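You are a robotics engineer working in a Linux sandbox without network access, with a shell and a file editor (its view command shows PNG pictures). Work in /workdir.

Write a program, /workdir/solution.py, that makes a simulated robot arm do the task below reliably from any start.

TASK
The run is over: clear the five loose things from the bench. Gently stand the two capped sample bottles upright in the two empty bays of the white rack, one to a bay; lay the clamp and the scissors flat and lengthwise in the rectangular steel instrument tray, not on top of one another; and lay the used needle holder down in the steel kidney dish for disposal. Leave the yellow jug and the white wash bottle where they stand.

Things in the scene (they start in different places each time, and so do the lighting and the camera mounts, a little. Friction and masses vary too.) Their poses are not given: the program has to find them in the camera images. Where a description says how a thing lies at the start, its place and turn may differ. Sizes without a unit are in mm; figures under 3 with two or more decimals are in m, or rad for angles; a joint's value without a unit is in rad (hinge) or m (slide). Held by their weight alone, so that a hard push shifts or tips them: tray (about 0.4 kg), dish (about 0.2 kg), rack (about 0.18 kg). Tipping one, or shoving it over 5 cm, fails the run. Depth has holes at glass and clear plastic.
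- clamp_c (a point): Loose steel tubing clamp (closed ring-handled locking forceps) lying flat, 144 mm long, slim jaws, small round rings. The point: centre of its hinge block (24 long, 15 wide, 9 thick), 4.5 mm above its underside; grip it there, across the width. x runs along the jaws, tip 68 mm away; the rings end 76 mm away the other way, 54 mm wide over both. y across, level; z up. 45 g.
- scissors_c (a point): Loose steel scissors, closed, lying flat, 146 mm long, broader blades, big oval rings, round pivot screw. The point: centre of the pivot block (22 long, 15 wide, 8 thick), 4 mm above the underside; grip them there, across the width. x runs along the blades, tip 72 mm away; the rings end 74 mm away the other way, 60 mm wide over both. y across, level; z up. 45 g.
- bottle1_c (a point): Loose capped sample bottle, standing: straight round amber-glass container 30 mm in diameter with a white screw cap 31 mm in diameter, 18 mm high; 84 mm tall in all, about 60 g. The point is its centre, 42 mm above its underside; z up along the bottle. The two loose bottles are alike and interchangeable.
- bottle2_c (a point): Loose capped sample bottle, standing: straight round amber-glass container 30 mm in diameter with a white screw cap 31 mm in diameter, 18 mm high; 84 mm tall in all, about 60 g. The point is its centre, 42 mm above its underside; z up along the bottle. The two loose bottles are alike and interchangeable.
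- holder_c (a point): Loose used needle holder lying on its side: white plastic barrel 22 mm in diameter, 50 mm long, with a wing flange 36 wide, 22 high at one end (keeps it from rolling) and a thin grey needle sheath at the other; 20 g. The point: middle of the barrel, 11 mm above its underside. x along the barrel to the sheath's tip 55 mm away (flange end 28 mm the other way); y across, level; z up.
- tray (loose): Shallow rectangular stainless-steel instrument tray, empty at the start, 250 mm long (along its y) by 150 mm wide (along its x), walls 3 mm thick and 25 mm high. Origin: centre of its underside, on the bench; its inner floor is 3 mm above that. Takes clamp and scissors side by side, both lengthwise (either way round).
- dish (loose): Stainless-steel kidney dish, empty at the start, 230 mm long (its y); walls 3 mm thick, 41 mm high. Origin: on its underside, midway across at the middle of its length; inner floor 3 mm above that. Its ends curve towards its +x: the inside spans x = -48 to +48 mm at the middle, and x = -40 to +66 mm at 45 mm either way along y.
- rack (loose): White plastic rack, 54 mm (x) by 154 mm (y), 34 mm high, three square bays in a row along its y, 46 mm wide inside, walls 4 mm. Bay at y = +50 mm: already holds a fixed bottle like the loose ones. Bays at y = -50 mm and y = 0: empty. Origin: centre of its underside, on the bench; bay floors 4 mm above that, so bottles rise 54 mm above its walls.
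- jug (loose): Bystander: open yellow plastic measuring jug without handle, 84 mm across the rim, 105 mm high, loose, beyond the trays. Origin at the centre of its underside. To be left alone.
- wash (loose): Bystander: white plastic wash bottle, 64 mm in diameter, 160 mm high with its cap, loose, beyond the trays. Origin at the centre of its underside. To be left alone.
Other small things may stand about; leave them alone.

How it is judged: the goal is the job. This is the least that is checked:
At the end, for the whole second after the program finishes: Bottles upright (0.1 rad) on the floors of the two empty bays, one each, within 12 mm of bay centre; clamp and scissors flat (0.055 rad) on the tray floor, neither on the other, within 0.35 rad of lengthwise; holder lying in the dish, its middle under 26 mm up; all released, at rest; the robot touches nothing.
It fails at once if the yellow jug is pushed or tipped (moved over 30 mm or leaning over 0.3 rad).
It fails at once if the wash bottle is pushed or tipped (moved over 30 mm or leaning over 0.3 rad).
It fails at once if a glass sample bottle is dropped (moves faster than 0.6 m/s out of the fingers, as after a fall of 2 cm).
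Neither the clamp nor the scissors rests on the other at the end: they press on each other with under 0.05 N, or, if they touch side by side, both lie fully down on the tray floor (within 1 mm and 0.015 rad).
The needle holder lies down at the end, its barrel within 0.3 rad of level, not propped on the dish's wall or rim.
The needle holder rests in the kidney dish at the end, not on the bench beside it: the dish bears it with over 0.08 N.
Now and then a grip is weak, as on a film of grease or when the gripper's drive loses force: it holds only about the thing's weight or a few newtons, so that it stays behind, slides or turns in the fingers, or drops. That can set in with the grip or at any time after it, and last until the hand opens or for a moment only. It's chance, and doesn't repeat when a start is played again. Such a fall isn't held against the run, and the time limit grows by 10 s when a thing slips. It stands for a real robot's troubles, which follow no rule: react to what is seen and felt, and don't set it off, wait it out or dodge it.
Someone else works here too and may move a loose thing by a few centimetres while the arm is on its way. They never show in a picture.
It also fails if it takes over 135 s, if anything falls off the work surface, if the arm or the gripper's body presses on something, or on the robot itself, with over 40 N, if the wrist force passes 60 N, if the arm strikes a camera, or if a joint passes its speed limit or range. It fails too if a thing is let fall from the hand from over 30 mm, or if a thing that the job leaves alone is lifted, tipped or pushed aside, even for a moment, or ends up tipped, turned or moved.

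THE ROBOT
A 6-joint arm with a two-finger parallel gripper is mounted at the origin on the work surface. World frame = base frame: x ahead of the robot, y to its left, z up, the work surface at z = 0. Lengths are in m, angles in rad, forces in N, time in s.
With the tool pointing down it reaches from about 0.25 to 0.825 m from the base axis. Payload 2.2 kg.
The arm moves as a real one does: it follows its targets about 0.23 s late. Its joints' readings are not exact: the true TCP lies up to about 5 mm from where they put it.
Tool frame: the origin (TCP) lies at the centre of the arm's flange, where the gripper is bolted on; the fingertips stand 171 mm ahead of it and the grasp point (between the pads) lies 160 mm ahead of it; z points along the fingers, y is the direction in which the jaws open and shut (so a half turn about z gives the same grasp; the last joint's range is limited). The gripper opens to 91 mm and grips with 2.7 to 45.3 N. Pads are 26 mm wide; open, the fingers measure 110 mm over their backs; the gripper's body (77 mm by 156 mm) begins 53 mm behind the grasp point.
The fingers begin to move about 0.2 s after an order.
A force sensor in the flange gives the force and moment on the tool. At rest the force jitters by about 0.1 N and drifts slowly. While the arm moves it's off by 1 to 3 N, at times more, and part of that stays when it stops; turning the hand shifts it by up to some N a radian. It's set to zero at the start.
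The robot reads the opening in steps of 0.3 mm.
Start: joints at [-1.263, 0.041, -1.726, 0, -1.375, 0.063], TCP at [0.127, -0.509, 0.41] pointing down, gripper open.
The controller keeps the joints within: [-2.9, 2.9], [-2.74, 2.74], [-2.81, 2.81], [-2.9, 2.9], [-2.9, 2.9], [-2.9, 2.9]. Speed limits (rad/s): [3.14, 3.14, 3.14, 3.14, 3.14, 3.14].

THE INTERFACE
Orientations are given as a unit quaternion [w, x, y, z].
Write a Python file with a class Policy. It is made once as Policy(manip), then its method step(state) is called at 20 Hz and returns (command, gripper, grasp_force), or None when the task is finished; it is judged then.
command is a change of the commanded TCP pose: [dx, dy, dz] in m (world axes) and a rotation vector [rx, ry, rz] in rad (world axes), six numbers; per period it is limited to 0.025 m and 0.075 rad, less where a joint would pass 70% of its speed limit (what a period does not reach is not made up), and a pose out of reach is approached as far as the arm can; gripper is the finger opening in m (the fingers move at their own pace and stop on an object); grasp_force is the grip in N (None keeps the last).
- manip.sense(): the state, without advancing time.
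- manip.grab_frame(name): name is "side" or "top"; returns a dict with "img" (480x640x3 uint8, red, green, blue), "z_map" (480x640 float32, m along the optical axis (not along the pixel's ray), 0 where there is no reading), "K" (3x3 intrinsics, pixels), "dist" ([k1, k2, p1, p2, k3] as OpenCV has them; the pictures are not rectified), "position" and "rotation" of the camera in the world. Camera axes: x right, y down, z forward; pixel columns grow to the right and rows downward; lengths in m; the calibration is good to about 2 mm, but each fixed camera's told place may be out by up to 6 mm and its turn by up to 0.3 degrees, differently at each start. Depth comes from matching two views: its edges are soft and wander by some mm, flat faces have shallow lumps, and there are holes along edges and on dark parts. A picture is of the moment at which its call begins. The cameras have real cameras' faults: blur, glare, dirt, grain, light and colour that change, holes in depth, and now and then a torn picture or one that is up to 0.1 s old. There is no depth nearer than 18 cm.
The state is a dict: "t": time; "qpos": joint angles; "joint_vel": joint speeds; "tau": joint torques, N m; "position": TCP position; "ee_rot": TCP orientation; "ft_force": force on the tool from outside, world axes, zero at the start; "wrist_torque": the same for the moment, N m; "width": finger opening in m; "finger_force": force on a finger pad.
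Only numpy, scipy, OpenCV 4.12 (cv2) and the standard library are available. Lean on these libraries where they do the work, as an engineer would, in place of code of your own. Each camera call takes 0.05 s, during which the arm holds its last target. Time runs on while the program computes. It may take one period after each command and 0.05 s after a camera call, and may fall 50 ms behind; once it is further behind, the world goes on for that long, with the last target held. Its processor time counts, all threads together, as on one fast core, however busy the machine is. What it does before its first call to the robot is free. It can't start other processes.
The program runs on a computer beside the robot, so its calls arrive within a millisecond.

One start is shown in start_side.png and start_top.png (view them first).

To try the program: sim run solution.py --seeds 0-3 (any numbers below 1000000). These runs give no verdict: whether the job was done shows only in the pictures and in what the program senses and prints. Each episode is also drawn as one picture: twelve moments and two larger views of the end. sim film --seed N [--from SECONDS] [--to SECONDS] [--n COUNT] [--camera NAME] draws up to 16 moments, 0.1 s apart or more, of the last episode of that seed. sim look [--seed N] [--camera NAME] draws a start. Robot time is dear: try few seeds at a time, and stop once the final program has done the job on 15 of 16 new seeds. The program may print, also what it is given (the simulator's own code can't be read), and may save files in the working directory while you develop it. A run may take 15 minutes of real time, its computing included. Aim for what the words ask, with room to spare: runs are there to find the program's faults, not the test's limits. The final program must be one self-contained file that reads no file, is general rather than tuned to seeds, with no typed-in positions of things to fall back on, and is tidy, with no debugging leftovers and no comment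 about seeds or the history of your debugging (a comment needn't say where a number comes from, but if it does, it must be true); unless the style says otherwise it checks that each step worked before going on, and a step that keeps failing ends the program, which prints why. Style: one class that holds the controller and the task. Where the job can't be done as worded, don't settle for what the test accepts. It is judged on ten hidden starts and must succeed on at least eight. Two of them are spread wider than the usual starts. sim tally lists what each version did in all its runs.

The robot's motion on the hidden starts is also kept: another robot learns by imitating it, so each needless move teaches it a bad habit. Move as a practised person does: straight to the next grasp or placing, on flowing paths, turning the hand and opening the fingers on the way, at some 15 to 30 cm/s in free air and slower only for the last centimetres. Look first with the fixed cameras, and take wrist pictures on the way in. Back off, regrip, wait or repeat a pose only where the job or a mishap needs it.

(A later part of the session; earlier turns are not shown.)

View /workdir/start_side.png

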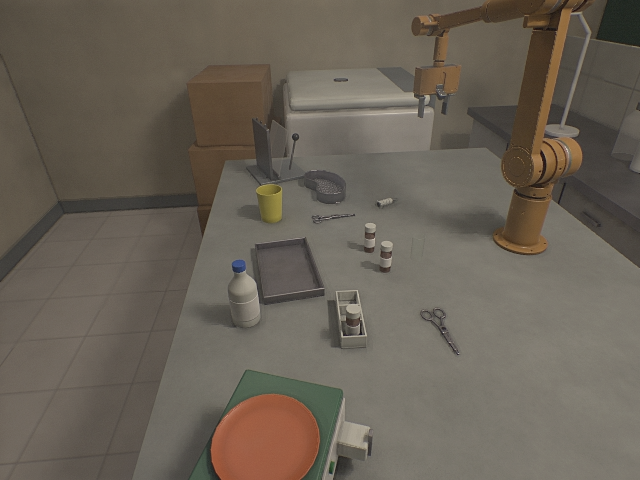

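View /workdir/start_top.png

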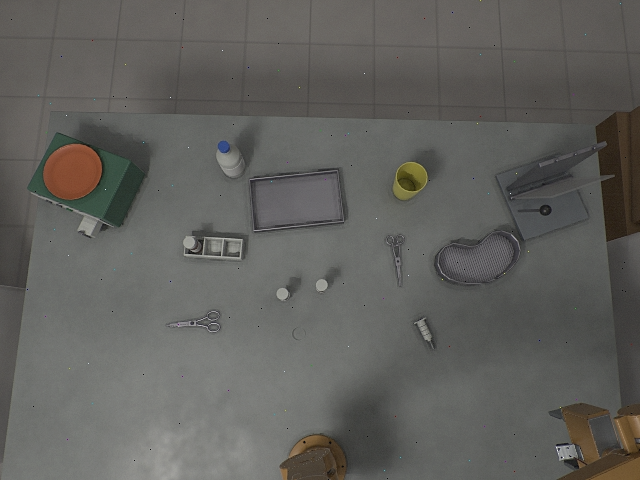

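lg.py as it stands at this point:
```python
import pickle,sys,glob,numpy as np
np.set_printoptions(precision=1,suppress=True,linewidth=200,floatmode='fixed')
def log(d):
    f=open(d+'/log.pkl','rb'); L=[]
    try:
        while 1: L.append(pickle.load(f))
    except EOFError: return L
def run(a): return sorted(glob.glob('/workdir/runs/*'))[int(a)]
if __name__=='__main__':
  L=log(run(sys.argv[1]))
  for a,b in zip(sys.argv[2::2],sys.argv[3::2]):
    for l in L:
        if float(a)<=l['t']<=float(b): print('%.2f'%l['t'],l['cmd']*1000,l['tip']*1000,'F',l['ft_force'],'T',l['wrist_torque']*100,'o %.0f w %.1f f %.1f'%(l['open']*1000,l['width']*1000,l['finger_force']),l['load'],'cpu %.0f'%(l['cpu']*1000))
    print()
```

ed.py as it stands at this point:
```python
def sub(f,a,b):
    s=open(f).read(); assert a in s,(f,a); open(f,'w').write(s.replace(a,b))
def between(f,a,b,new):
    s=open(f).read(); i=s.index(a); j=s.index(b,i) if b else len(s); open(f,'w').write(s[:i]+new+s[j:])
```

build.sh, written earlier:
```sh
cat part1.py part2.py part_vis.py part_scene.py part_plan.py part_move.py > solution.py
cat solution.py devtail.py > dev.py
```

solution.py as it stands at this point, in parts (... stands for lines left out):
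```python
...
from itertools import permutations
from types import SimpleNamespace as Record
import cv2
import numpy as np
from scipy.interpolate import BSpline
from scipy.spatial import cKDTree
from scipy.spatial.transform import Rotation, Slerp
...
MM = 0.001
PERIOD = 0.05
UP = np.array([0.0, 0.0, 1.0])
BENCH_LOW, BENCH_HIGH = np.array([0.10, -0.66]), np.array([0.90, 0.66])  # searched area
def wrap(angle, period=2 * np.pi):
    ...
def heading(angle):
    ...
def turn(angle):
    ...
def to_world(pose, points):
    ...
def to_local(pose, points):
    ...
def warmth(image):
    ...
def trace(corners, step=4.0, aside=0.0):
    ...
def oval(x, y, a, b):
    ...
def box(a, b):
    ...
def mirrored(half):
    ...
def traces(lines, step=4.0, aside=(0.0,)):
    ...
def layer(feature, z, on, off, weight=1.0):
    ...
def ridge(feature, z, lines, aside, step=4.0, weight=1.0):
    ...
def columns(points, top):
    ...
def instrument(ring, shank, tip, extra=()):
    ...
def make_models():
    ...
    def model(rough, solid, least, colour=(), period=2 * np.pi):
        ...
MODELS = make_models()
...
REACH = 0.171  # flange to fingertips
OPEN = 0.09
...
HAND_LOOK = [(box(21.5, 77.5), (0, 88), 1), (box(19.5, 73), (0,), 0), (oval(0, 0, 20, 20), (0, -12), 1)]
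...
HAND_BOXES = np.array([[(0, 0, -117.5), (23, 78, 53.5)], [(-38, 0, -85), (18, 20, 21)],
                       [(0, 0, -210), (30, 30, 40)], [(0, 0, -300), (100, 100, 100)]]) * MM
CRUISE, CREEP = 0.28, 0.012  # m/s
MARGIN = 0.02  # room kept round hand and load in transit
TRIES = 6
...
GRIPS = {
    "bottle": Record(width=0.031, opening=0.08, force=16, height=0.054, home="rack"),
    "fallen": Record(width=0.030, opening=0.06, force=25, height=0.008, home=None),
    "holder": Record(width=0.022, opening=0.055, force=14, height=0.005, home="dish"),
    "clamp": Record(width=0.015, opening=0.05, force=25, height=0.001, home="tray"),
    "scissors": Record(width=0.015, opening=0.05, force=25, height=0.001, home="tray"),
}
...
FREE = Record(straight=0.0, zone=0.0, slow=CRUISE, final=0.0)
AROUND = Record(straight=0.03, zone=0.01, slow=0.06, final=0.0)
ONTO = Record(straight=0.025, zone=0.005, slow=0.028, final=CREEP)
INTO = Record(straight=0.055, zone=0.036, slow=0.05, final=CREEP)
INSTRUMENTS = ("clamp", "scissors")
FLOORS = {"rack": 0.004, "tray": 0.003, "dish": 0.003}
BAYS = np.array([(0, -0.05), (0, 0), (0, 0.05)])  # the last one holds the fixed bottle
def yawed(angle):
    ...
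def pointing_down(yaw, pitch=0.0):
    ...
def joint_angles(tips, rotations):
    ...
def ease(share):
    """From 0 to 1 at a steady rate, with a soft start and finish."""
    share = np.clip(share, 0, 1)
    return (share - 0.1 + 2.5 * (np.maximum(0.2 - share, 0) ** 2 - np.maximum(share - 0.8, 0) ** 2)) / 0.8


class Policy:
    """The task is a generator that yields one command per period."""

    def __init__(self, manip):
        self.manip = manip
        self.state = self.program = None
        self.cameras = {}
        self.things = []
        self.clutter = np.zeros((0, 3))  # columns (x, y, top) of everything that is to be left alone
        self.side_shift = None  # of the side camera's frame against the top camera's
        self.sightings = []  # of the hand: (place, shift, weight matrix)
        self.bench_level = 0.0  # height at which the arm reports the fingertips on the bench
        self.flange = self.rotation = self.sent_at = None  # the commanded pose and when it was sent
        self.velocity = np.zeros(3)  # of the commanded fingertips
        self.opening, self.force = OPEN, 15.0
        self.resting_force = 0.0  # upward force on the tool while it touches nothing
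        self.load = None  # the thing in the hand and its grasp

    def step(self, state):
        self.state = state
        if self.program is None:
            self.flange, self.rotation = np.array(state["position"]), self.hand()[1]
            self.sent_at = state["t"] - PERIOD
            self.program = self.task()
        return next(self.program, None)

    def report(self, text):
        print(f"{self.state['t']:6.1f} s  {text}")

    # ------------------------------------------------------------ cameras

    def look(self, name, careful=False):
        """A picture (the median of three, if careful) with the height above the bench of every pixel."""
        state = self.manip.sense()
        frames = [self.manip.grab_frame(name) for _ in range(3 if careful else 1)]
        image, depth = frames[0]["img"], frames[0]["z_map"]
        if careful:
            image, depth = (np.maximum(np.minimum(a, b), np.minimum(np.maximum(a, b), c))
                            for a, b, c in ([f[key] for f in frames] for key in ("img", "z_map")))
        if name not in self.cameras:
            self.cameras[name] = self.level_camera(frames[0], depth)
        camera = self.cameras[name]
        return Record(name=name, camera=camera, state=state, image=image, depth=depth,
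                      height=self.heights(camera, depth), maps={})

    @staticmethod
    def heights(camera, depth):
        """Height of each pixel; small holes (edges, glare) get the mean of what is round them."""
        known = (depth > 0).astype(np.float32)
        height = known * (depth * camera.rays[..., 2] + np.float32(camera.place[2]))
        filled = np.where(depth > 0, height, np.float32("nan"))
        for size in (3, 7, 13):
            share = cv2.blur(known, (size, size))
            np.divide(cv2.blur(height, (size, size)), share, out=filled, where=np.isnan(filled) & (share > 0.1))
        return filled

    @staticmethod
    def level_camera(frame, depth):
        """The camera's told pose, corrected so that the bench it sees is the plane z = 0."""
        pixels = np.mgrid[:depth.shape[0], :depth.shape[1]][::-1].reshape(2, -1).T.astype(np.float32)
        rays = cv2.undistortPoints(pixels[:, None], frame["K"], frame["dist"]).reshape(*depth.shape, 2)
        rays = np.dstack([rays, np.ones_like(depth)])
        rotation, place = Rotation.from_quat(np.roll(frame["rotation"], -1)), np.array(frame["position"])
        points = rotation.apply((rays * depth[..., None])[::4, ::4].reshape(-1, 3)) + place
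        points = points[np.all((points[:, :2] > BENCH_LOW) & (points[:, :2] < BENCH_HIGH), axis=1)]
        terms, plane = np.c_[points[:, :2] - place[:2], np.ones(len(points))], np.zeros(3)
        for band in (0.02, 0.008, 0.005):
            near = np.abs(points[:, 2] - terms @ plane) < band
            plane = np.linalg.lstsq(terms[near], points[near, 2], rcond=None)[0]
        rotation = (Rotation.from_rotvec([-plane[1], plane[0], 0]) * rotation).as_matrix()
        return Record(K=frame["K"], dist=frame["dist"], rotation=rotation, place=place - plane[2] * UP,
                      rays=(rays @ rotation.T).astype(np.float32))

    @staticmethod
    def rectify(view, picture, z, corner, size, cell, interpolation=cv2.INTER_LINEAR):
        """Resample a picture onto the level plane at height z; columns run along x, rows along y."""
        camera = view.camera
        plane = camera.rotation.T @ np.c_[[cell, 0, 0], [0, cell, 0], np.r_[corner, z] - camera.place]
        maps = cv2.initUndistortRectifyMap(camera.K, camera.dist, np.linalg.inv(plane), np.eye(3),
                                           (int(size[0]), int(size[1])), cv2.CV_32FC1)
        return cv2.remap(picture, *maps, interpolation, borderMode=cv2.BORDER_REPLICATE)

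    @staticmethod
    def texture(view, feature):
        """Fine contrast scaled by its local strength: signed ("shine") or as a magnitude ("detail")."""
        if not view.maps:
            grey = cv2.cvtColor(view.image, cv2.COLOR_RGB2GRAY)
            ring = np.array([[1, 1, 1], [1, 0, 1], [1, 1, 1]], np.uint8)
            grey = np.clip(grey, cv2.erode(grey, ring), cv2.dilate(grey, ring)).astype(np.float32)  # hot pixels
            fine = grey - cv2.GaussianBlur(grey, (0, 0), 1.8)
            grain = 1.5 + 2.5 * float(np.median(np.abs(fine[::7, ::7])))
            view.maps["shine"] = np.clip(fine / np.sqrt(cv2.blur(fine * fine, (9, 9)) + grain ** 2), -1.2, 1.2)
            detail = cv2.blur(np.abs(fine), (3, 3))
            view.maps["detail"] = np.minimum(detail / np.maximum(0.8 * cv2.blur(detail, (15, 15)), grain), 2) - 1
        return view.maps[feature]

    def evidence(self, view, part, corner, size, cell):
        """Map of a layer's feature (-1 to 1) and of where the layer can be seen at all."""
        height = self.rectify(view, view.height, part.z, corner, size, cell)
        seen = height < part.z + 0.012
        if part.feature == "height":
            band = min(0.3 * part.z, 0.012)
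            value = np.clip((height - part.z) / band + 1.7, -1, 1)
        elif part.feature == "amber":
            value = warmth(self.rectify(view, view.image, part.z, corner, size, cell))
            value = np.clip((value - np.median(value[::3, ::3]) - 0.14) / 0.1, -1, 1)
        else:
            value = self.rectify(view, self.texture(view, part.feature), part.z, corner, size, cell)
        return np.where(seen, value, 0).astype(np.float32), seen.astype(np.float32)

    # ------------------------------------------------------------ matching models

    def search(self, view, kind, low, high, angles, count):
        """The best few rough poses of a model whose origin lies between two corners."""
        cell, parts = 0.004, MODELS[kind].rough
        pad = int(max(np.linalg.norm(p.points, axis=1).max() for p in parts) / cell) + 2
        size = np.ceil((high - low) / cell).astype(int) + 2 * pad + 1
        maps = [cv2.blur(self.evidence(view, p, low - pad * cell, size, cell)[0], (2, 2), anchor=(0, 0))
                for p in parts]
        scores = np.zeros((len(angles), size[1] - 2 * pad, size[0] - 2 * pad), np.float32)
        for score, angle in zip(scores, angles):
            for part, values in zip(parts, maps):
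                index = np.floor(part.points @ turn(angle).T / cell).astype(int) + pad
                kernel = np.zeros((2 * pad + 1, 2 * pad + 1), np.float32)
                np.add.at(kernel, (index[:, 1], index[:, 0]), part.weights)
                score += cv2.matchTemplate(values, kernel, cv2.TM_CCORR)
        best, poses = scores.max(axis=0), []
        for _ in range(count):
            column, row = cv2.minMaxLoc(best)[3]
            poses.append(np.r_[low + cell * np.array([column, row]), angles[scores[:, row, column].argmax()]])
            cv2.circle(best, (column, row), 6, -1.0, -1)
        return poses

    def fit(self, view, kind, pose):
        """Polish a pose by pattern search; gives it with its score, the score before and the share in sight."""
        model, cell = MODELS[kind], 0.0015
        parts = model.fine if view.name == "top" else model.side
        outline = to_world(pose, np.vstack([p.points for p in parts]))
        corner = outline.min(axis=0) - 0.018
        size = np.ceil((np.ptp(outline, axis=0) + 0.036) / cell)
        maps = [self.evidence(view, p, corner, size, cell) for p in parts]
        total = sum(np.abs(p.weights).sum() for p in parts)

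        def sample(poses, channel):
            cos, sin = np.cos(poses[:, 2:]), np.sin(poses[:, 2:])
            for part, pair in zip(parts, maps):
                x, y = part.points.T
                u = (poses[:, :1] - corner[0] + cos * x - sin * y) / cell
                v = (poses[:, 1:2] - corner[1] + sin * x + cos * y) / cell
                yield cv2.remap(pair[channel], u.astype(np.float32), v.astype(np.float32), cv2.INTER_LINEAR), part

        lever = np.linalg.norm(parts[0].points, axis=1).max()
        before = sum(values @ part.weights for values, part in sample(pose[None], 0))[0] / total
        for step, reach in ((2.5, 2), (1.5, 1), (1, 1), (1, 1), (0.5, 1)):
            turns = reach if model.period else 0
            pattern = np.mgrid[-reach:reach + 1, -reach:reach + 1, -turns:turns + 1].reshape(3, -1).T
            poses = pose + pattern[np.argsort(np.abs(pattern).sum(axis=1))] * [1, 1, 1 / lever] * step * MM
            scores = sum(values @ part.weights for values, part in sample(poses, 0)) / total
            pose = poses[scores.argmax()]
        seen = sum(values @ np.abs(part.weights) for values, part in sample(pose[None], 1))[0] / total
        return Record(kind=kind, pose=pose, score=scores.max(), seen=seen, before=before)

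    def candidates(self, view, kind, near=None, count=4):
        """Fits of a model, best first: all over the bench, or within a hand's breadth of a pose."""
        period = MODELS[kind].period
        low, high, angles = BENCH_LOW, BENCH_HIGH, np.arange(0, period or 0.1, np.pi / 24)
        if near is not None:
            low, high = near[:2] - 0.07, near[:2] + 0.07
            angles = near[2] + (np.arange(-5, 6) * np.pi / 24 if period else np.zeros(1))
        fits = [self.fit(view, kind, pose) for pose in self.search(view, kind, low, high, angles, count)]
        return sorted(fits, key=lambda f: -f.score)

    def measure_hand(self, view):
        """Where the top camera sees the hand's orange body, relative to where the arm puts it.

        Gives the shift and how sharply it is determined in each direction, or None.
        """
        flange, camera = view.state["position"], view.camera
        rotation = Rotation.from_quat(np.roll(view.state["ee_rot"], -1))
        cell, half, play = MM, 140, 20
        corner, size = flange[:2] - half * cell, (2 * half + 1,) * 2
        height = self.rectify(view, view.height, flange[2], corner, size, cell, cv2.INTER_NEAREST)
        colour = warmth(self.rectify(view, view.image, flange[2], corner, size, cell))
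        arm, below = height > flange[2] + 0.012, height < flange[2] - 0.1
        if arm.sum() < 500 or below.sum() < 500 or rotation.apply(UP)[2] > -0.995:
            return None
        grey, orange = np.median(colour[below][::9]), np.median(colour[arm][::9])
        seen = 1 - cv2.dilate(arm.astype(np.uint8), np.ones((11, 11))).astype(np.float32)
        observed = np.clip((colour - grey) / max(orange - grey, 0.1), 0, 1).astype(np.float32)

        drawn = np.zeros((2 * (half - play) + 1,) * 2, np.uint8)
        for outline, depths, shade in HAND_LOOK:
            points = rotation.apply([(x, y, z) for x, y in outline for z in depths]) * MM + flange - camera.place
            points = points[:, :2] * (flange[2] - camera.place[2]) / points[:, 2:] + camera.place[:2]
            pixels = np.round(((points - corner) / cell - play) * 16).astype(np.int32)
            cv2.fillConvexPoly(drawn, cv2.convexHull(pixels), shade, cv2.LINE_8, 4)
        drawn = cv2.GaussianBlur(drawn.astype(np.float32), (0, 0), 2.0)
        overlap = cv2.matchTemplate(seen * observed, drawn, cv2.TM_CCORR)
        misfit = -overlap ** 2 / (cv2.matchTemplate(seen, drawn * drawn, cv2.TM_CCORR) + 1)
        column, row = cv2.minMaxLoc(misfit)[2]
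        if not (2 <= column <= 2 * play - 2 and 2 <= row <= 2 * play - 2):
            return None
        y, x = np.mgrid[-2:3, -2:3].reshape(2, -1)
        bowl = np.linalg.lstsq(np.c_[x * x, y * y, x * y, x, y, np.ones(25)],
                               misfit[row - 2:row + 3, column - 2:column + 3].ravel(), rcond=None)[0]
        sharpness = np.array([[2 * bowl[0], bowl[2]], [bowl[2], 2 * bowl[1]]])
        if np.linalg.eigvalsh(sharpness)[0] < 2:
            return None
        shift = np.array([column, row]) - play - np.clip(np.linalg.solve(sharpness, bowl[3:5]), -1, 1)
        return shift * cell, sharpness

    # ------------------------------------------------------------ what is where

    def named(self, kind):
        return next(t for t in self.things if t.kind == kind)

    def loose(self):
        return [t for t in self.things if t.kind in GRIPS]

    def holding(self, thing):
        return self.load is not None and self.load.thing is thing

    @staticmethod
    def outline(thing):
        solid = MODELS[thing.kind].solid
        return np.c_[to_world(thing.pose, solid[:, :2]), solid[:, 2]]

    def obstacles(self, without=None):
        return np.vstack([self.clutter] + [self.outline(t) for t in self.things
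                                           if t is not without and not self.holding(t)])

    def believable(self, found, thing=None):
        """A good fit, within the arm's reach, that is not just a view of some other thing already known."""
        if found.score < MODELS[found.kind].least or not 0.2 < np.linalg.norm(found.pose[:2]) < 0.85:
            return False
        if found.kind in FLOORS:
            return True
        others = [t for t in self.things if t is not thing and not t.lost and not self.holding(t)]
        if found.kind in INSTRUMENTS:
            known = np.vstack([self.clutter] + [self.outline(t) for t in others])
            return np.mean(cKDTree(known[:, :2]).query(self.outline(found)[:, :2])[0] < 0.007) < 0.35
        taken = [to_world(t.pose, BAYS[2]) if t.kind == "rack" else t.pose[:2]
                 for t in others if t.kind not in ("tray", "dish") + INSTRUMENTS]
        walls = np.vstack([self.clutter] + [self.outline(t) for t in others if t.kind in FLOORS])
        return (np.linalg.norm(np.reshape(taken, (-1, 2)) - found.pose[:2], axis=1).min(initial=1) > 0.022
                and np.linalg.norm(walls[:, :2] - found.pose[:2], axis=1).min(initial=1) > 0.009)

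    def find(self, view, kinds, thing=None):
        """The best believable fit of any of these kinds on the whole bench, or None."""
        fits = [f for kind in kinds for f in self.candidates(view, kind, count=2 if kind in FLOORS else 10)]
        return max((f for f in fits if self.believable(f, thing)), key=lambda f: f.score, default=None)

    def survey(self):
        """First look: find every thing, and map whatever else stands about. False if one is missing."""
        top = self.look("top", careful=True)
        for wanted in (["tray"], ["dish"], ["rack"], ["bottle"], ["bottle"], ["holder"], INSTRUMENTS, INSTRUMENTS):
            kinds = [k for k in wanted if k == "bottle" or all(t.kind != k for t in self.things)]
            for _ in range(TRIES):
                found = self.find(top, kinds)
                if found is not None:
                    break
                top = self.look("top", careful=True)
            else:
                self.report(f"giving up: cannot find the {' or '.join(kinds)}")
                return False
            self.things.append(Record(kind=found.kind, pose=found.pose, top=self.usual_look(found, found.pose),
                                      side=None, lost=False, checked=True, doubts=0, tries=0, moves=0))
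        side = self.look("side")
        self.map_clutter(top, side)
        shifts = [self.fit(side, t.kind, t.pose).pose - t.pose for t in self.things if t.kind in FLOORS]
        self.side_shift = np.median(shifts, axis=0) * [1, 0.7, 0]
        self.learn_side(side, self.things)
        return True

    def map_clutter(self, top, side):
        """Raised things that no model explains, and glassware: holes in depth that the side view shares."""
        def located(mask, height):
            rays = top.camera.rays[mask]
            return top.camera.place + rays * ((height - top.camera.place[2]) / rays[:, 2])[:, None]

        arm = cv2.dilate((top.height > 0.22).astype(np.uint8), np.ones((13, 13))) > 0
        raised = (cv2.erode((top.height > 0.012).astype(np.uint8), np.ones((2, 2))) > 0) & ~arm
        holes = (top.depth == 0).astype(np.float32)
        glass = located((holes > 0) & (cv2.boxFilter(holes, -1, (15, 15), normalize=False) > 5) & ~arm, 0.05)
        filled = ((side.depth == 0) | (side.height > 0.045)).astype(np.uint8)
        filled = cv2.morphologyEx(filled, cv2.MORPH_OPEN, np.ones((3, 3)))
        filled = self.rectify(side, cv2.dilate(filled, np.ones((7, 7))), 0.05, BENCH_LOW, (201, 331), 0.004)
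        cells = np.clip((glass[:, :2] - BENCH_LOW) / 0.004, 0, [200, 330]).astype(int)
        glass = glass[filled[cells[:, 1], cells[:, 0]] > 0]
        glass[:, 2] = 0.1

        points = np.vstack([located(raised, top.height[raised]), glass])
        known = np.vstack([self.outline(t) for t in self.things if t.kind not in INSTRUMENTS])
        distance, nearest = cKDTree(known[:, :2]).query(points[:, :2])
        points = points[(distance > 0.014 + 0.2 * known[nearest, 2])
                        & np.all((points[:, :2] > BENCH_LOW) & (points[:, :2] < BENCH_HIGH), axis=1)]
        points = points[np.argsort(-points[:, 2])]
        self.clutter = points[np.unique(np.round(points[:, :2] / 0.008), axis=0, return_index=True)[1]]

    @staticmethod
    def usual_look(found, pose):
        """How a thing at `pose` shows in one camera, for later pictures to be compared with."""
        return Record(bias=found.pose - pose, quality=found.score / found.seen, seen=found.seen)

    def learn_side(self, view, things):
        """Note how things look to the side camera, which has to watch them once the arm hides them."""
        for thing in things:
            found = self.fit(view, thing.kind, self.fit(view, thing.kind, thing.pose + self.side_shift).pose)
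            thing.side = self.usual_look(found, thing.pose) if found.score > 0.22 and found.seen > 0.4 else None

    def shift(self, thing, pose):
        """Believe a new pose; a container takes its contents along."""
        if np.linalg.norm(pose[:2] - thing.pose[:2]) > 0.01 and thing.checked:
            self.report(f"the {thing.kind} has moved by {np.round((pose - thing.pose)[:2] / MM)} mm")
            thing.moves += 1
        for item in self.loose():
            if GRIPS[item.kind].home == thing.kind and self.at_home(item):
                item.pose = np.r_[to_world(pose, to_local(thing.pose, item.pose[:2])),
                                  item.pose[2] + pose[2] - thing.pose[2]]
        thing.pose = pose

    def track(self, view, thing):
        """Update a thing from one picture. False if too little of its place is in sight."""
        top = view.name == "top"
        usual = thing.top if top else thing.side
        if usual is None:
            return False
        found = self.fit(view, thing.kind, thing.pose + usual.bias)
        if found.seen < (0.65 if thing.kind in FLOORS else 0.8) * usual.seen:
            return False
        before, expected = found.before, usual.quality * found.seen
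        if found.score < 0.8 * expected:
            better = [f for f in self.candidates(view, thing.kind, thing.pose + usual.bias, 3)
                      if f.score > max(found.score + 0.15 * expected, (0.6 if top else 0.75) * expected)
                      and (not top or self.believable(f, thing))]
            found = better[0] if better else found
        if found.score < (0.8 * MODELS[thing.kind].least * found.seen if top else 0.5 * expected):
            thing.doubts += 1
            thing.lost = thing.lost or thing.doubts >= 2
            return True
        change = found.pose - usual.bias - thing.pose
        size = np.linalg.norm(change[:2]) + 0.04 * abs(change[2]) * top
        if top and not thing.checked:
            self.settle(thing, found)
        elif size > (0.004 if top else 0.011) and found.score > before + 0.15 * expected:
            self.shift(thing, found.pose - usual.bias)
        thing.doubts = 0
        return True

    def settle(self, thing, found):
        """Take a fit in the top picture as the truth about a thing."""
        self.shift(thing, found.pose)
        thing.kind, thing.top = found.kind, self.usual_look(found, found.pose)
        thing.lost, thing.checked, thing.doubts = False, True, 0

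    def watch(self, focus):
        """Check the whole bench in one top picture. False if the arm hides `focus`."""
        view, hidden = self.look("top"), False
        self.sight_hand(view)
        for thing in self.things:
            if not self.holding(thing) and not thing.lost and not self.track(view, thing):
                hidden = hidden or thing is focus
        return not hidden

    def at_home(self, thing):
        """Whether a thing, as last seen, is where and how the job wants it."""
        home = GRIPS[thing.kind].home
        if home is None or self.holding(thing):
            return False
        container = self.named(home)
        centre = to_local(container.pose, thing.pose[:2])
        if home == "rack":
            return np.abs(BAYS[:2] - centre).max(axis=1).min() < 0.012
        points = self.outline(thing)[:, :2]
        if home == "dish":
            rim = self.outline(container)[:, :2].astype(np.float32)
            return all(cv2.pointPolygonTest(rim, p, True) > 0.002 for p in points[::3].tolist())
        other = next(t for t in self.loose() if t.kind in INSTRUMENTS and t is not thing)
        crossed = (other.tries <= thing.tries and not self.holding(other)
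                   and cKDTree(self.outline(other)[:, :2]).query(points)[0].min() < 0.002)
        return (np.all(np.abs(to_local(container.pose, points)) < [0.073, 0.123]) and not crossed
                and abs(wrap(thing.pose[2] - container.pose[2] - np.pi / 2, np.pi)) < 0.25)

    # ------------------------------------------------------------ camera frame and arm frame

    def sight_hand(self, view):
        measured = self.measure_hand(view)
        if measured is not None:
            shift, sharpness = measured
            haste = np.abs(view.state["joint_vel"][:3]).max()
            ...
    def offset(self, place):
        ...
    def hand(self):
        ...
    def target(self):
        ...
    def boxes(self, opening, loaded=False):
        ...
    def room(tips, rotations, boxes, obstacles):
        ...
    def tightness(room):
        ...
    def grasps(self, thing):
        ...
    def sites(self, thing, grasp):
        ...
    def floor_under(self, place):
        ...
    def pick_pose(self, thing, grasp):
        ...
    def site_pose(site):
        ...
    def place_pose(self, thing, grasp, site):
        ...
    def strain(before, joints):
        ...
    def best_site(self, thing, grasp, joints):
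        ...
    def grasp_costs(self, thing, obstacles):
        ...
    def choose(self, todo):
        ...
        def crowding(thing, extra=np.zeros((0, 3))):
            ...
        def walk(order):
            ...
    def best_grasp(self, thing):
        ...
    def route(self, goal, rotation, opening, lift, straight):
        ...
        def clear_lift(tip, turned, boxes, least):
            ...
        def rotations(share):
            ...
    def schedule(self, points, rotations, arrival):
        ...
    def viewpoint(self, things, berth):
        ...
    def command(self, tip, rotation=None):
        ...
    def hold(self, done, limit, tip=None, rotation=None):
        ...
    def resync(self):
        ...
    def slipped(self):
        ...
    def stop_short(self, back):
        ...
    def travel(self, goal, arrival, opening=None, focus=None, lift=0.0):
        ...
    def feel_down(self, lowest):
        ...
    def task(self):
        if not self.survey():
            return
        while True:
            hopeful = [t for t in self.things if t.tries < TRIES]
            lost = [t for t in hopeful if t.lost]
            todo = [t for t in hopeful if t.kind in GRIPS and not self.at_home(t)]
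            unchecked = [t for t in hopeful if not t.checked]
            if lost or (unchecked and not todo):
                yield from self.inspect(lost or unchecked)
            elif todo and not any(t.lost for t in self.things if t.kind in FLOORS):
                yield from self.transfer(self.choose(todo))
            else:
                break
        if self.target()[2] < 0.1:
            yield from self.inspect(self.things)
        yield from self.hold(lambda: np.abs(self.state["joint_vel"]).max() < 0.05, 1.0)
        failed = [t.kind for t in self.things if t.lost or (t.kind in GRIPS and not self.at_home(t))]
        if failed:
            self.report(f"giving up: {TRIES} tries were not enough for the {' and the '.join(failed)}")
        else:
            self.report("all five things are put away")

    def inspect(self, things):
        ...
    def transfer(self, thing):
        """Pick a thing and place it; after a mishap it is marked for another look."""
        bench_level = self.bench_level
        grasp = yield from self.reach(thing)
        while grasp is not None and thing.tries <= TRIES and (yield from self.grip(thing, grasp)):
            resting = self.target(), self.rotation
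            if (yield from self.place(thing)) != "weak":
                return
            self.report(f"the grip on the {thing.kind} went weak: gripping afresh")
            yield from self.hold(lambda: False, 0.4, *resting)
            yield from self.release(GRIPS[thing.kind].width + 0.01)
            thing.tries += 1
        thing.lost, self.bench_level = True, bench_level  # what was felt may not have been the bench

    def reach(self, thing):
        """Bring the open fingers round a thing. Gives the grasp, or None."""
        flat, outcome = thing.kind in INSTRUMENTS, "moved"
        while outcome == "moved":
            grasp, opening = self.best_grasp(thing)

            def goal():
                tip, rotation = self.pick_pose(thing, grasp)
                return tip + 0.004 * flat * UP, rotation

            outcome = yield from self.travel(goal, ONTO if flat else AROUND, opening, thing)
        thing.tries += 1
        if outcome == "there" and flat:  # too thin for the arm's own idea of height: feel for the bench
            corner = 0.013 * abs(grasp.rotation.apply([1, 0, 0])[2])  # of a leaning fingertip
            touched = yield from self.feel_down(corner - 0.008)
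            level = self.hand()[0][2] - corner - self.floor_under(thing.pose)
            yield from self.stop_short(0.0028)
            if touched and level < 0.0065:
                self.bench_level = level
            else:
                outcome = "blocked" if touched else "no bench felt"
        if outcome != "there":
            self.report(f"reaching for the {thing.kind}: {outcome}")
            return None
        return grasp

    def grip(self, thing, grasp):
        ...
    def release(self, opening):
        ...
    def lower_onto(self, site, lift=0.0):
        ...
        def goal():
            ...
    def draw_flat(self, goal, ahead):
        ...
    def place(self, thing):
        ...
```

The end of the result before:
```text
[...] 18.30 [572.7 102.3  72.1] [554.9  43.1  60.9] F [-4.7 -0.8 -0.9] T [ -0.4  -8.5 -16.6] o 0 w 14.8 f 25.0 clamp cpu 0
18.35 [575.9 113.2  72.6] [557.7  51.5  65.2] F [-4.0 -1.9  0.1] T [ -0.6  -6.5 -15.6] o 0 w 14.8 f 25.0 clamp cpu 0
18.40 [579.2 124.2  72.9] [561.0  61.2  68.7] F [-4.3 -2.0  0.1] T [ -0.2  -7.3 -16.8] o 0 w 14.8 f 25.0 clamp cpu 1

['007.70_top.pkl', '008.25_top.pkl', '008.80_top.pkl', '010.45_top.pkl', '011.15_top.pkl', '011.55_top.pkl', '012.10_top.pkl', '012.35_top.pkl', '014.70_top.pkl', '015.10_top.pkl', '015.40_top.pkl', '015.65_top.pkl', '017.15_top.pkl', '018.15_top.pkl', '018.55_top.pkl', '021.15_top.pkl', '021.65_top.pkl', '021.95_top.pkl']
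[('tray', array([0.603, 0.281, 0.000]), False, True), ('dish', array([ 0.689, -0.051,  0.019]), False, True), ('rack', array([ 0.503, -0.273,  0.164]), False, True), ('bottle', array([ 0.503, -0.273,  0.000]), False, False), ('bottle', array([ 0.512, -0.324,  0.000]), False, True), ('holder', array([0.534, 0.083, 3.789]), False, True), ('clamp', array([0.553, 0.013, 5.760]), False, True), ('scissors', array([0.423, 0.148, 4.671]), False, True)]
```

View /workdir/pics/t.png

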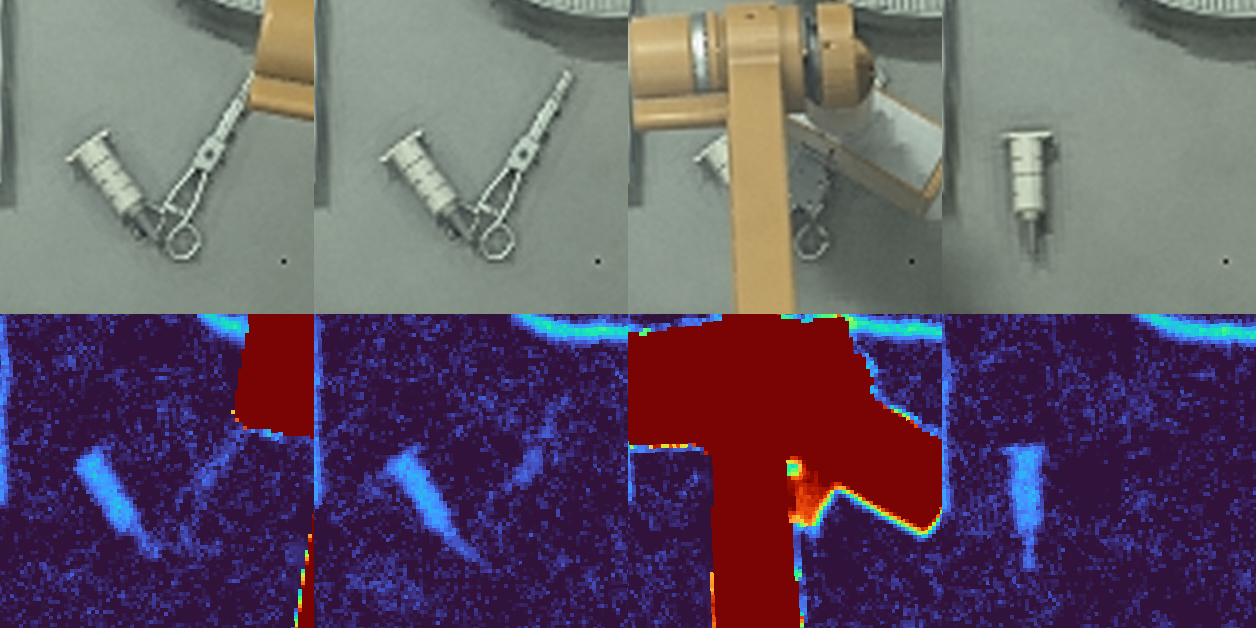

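```bash
cd /workdir && python3 lg.py -1 3.3 5.3 9.1 10.0 13.5 14.2| cut -c1-150
```

```text
3.30 [ 386.3 -198.9   54.0] [ 386.6 -199.1   55.8] F [ 0.5 -0.3  0.4] T [-1.9  3.2  1.5] o 0 w 77.7 f 0.0 None cpu 0
3.35 [ 386.3 -198.9   54.0] [ 386.7 -199.1   55.5] F [ 0.4 -0.1  0.8] T [-2.0  2.8  2.1] o 0 w 73.0 f 0.0 None cpu 0
3.40 [ 386.3 -198.9   54.0] [ 386.7 -199.1   55.4] F [0.2 0.1 0.5] T [-1.3  1.5  1.4] o 0 w 67.9 f 0.0 None cpu 0
3.45 [ 386.3 -198.9   54.0] [ 386.6 -199.1   55.2] F [-0.1  0.2 -0.1] T [-0.5  1.2  0.0] o 0 w 62.7 f 0.0 None cpu 0
3.50 [ 386.3 -198.9   54.0] [ 386.6 -199.1   55.1] F [ 0.2 -0.0  0.2] T [-1.7  0.0 -0.6] o 0 w 57.0 f 0.0 None cpu 0
3.55 [ 386.3 -198.9   54.0] [ 386.6 -199.1   55.1] F [0.1 0.1 0.3] T [-0.6  0.1 -0.7] o 0 w 51.5 f 0.0 None cpu 0
3.60 [ 386.3 -198.9   54.0] [ 386.6 -199.1   55.0] F [ 0.0 -0.0  0.4] T [-0.7  0.0 -1.2] o 0 w 46.1 f 0.0 None cpu 0
3.65 [ 386.3 -198.9   54.0] [ 386.6 -199.1   55.0] F [0.2 0.3 0.4] T [-0.3  0.8 -0.1] o 0 w 40.4 f 0.0 None cpu 0
3.70 [ 386.3 -198.9   54.0] [ 386.5 -199.2   54.9] F [-0.2  0.3  0.6] T [-3.1  1.0 -1.1] o 0 w 35.0 f 0.0 None cpu 0
3.75 [ 386.3 -198.9   57.2] [ 386.5 -199.3   54.9] F [ 0.1 -0.0  0.3] T [-2.6  0.5 -0.1] o 0 w 30.3 f 16.1 bottle cpu 28
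3.80 [ 386.3 -198.9   62.2] [ 386.5 -199.3   54.9] F [-0.0  0.2  0.7] T [-1.6  0.5 -0.1] o 0 w 30.3 f 16.0 bottle cpu 0
3.85 [ 386.3 -198.9   69.2] [ 386.5 -199.3   54.9] F [-0.1  0.1  0.7] T [-2.1  2.3  0.5] o 0 w 30.3 f 16.0 bottle cpu 0
3.90 [ 386.3 -198.9   78.3] [ 386.5 -199.3   54.9] F [-0.0  0.0  0.9] T [-0.8  0.5  0.8] o 0 w 30.3 f 16.0 bottle cpu 0
3.95 [ 386.3 -198.9   89.4] [ 386.2 -199.2   55.1] F [ 1.0 -0.2 -0.9] T [-4.1 -3.1  1.8] o 0 w 30.3 f 16.0 bottle cpu 0
4.00 [ 387.1 -199.7  102.3] [ 384.4 -198.4   56.8] F [ 0.7 -0.3 -1.4] T [-0.2  1.2  2.5] o 0 w 30.3 f 16.0 bottle cpu 0
4.05 [ 390.9 -203.8  118.9] [ 381.1 -197.0   66.1] F [ 0.3 -0.2 -1.6] T [3.6 4.9 4.5] o 0 w 30.3 f 16.0 bottle cpu 96
4.15 [ 397.7 -211.0  132.1] [ 381.7 -197.3   74.1] F [-0.3 -1.8  0.2] T [0.5 1.8 2.8] o 0 w 30.3 f 16.0 bottle cpu 1
4.20 [ 407.8 -221.7  142.6] [ 382.9 -197.8   82.2] F [-0.1 -1.7 -1.3] T [ 4.1 -0.9  1.4] o 0 w 30.3 f 16.0 bottle cpu 2
4.25 [ 416.7 -231.1  148.0] [ 384.2 -198.6   91.0] F [-0.1  1.4 -1.3] T [7.0 4.9 1.0] o 0 w 30.3 f 16.0 bottle cpu 0
4.30 [ 425.9 -240.9  151.7] [ 387.0 -201.0  100.8] F [-0.6  1.5  0.5] T [6.3 8.9 2.7] o 0 w 30.3 f 16.0 bottle cpu 2
4.35 [ 435.4 -251.0  153.9] [ 391.9 -205.5  111.8] F [ 1.1 -0.2 -1.0] T [10.3  5.0  2.8] o 0 w 30.3 f 16.0 bottle cpu 1
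4.40 [ 444.9 -261.1  155.2] [ 398.8 -211.8  122.9] F [ 1.2 -0.6 -0.3] T [ 3.4  3.0 -0.3] o 0 w 30.3 f 16.0 bottle cpu 0
4.45 [ 457.7 -274.7  155.7] [ 414.6 -227.4  139.3] F [-0.6  0.4  1.0] T [2.7 2.3 1.5] o 0 w 30.3 f 16.0 bottle cpu 107
4.55 [ 470.4 -288.2  154.8] [ 422.7 -235.8  144.5] F [ 1.2  0.2 -0.4] T [-3.2 -3.4  1.1] o 0 w 30.3 f 16.0 bottle cpu 2
4.60 [ 482.0 -300.5  152.2] [ 429.8 -243.4  148.0] F [ 1.6  1.6 -0.0] T [-0.9  2.4  1.3] o 0 w 30.3 f 16.0 bottle cpu 0
4.65 [ 489.6 -308.6  148.8] [ 437.2 -251.4  150.4] F [0.9 2.0 0.1] T [5.1 6.0 0.7] o 0 w 30.3 f 16.0 bottle cpu 0
4.70 [ 496.0 -315.4  143.8] [ 445.9 -260.6  152.1] F [0.3 0.5 0.0] T [1.0 6.0 0.7] o 0 w 30.3 f 16.0 bottle cpu 0
4.75 [ 502.0 -321.8  134.9] [ 465.4 -280.8  152.4] F [ 0.9 -1.1  0.6] T [-1.2  0.8  0.5] o 0 w 30.3 f 16.0 bottle cpu 47
4.85 [ 504.7 -324.6  124.8] [ 474.1 -290.0  150.7] F [ 0.4 -0.9 -1.2] T [-5.5 -4.5  2.9] o 0 w 30.3 f 16.0 bottle cpu 0
4.90 [ 505.0 -325.0  115.7] [ 480.9 -297.5  148.1] F [ 0.5 -0.2 -0.4] T [-7.0 -1.2  2.3] o 0 w 30.3 f 16.0 bottle cpu 0
4.95 [ 505.0 -325.0  110.1] [ 486.0 -303.6  144.6] F [ 0.1 -0.6 -0.4] T [-2.7 -2.9  2.3] o 0 w 30.3 f 16.0 bottle cpu 0
5.00 [ 504.9 -324.8  104.1] [ 494.1 -312.8  133.2] F [ 0.5 -0.2  0.0] T [-6.6  0.8  1.8] o 0 w 30.3 f 16.0 bottle cpu 82
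5.10 [ 504.9 -324.7   99.9] [ 496.6 -315.6  126.5] F [ 0.8  0.3 -0.9] T [-2.4 -1.2  1.8] o 0 w 30.6 f 6.4 bottle cpu 1
5.15 [ 504.8 -324.6   96.5] [ 498.5 -317.8  120.7] F [1.1 1.3 0.6] T [-3.5  1.1  1.1] o 0 w 30.6 f 5.4 bottle cpu 2
5.20 [ 504.8 -324.6   94.0] [ 500.1 -319.7  115.7] F [0.4 0.2 0.0] T [-2.8 -0.1  2.1] o 0 w 30.3 f 16.0 bottle cpu 2
5.25 [ 504.8 -324.5   90.7] [ 502.5 -322.2  107.3] F [ 0.5  0.5 -1.1] T [-1.9 -0.9  0.4] o 0 w 30.3 f 16.0 bottle cpu 99

9.10 [ 520.9 -121.5   54.0] [ 521.0 -121.8   55.1] F [ 0.8 -0.2  1.1] T [-5.0  4.2  1.8] o 0 w 57.0 f 0.0 None cpu 0
9.15 [ 520.9 -121.5   54.0] [ 521.0 -121.8   55.1] F [ 0.4 -0.2  0.9] T [-3.5  2.8  1.3] o 0 w 51.5 f 0.0 None cpu 0
9.20 [ 520.9 -121.5   54.0] [ 521.0 -121.8   55.0] F [ 0.6 -0.3  1.2] T [-4.5  2.3  2.4] o 0 w 46.1 f 0.0 None cpu 0
9.25 [ 520.9 -121.5   54.0] [ 521.0 -121.8   55.0] F [0.5 0.0 0.8] T [-3.4  3.4  0.8] o 0 w 40.4 f 0.0 None cpu 0
9.30 [ 520.9 -121.5   54.0] [ 521.0 -121.8   54.9] F [ 0.4 -0.1  1.2] T [-4.2  4.1  1.7] o 0 w 35.0 f 0.0 None cpu 0
9.35 [ 520.9 -121.5   57.2] [ 521.0 -121.8   54.9] F [0.5 0.4 1.7] T [-4.0  6.7  1.9] o 0 w 30.3 f 16.1 bottle cpu 44
9.40 [ 520.9 -121.5   62.2] [ 521.0 -121.8   54.9] F [0.8 0.0 1.2] T [-5.4  6.4  3.5] o 0 w 30.0 f 16.0 bottle cpu 0
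9.45 [ 520.9 -121.5   69.3] [ 521.0 -121.8   54.9] F [0.9 0.4 1.0] T [-5.1  5.9  2.5] o 0 w 30.0 f 16.0 bottle cpu 0
9.50 [ 520.9 -121.5   78.3] [ 521.0 -121.8   54.9] F [0.5 0.5 1.1] T [-4.7  6.4  2.9] o 0 w 30.0 f 16.0 bottle cpu 0
9.55 [ 521.5 -121.4   89.4] [ 520.9 -121.8   54.9] F [ 1.2  0.3 -0.5] T [-5.2 -4.0  3.7] o 0 w 30.3 f 9.0 bottle cpu 0
9.60 [ 521.0 -121.5   64.6] [ 519.2 -121.5   56.4] F [ 0.4 -0.3 -0.9] T [-2.4 -0.7  1.1] o 0 w 30.6 f 2.8 bottle cpu 0
9.65 [ 520.9 -121.5   54.0] [ 517.0 -121.1   59.7] F [ 0.3 -1.3 -2.0] T [ 1.8 -0.8  3.8] o 0 w 30.6 f 2.1 bottle cpu 0
9.70 [ 520.9 -121.5   54.0] [ 516.3 -121.0   64.2] F [0.7 0.1 0.6] T [2.3 9.7 2.7] o 0 w 30.6 f 2.0 bottle cpu 0
9.75 [ 520.9 -121.5   54.0] [ 517.6 -121.2   66.5] F [ 0.7 -0.6  1.4] T [ 1.3 -3.3  1.9] o 0 w 30.6 f 2.0 bottle cpu 0
9.80 [ 520.9 -121.5   54.0] [ 517.8 -121.2   66.4] F [-0.1 -0.2  0.9] T [2.9 9.8 3.5] o 0 w 30.6 f 2.0 bottle cpu 0
9.85 [ 520.9 -121.5   54.0] [ 519.2 -121.5   65.2] F [0.6 0.1 1.1] T [-1.8  5.4  2.5] o 0 w 30.6 f 2.0 bottle cpu 0
9.90 [ 520.9 -121.5   54.0] [ 520.5 -121.7   63.4] F [ 0.2 -0.7  0.1] T [-0.4  3.3  1.2] o 0 w 30.6 f 2.0 bottle cpu 0
9.95 [ 520.9 -121.5   54.0] [ 521.2 -121.8   61.5] F [ 0.1 -0.4  0.0] T [-0.7  3.2  0.3] o 0 w 30.6 f 2.0 bottle cpu 0
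10.00 [ 520.9 -121.5   54.0] [ 521.6 -121.9   60.0] F [ 0.5 -0.4  0.2] T [-1.4  4.4  2.4] o 41 w 30.6 f 2.0 None cpu 0

13.50 [ 496.1 -274.4   57.7] [ 496.3 -274.8   61.9] F [ 0.8 -0.5 -0.6] T [-0.6  2.2  3.6] o 0 w 30.3 f 16.0 bottle cpu 0
13.55 [ 496.1 -274.4   57.1] [ 496.3 -274.8   61.3] F [ 0.8 -0.4 -0.0] T [0.1 2.9 3.9] o 0 w 30.3 f 16.0 bottle cpu 0
13.60 [ 496.1 -274.4   56.5] [ 496.3 -274.8   60.6] F [ 0.5  0.3 -0.3] T [-0.0  1.2  1.3] o 0 w 30.3 f 16.0 bottle cpu 0
13.65 [ 496.1 -274.4   55.9] [ 496.2 -274.8   60.0] F [ 0.6 -0.6  0.2] T [-1.6  2.6  1.2] o 0 w 30.3 f 16.0 bottle cpu 0
13.70 [ 496.1 -274.4   55.3] [ 496.2 -274.8   59.4] F [ 0.8 -1.0  0.0] T [0.8 1.9 2.2] o 0 w 30.3 f 16.0 bottle cpu 0
13.75 [ 496.1 -274.4   60.3] [ 496.4 -275.1   59.3] F [-0.2 -0.1  6.4] T [ 3.5 14.8  1.2] o 0 w 30.3 f 16.0 bottle cpu 2
13.80 [ 496.1 -274.4   60.3] [ 496.5 -275.2   59.2] F [-0.5  0.6  8.6] T [10.4 26.9 -0.7] o 45 w 30.3 f 16.0 None cpu 1
13.85 [ 496.1 -274.4   60.3] [ 496.6 -275.3   59.2] F [-1.0  0.9  8.9] T [13.2 30.4 -1.3] o 45 w 30.3 f 16.0 None cpu 0
13.90 [ 496.1 -274.4   60.3] [ 496.6 -275.3   59.2] F [-0.6  0.9  9.5] T [12.7 30.8 -0.6] o 45 w 30.3 f 16.0 None cpu 0
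13.95 [ 496.1 -274.4   60.3] [ 496.6 -275.2   59.2] F [-0.9  1.0  9.2] T [13.1 30.6  0.9] o 45 w 30.3 f 16.0 None cpu 0
14.00 [ 496.1 -274.4   60.3] [ 496.6 -275.2   59.3] F [-0.6  1.2  9.3] T [12.4 31.1 -1.6] o 45 w 30.3 f 16.0 None cpu 0
14.05 [ 496.1 -274.4   60.3] [ 496.3 -275.1   58.8] F [-0.9 -0.1 -0.4] T [2.4 7.0 0.2] o 45 w 32.6 f 0.0 None cpu 0
14.10 [ 496.1 -274.4   63.4] [ 496.3 -275.1   58.9] F [-0.5 -0.6 -0.5] T [-1.1  4.6 -0.6] o 45 w 37.0 f 0.0 None cpu 109
14.15 [ 496.1 -274.4   68.5] [ 496.4 -275.2   59.0] F [ 0.2 -0.0  0.5] T [ 0.8 -1.4  0.5] o 45 w 41.7 f 0.0 None cpu 0
14.20 [ 496.1 -274.4   75.5] [ 496.5 -275.2   59.0] F [ 0.6 -0.0  0.7] T [-3.1 -1.7  2.0] o 45 w 43.8 f 0.0 None cpu 0
```

```bash
cd /workdir && python3 - <<'E'
from ed import sub
sub('part_scene.py','''    # ------------------------------------------------------------ camera frame and arm frame
''','''    def pinned(self, thing):
        """Whether an instrument reaches under the holder, which then has to go first."""
        holder = self.named("holder")
        if thing.kind not in INSTRUMENTS or holder.tries >= TRIES or self.at_home(holder):
            return False
        return cKDTree(self.outline(holder)[:, :2]).query(self.outline(thing)[:, :2])[0].min() < 0.004

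    # ------------------------------------------------------------ camera frame and arm frame
''')
sub('part_move.py','''not self.at_home(t)]
            unchecked''','''not self.at_home(t) and not self.pinned(t)]
            unchecked''')
sub('part_move.py','''        grasp = yield from self.reach(thing)
''','''        grasp = yield from self.reach(thing)
        if grasp is None and self.pinned(thing):
            return
''')
sub('part_move.py','''AROUND, opening, thing)
        thing.tries += 1
''','''AROUND, opening, thing)
            if outcome == "moved" and self.pinned(thing):
                return None
        thing.tries += 1
''')
E
sh build.sh; awk 'length>120' solution.py; sim run solution.py --seeds 105
```

```text
seed 105: ran (36.39 s, 0.24 s of it while the program computed)
  peaks (forces smoothed over 0.04 s; joint_speed as a share of its limit): {'wrist_N': 17.54, 'joint_speed': 0.47}; upsets: ['clamp was moved 29 mm at 8.0 s']
  printed:
       8.1 s  the clamp has moved by [22. 19.] mm
      35.1 s  all five things are put away
seed 105 drawn, picture: /workdir/pics/film_42_105.png
1 run
```

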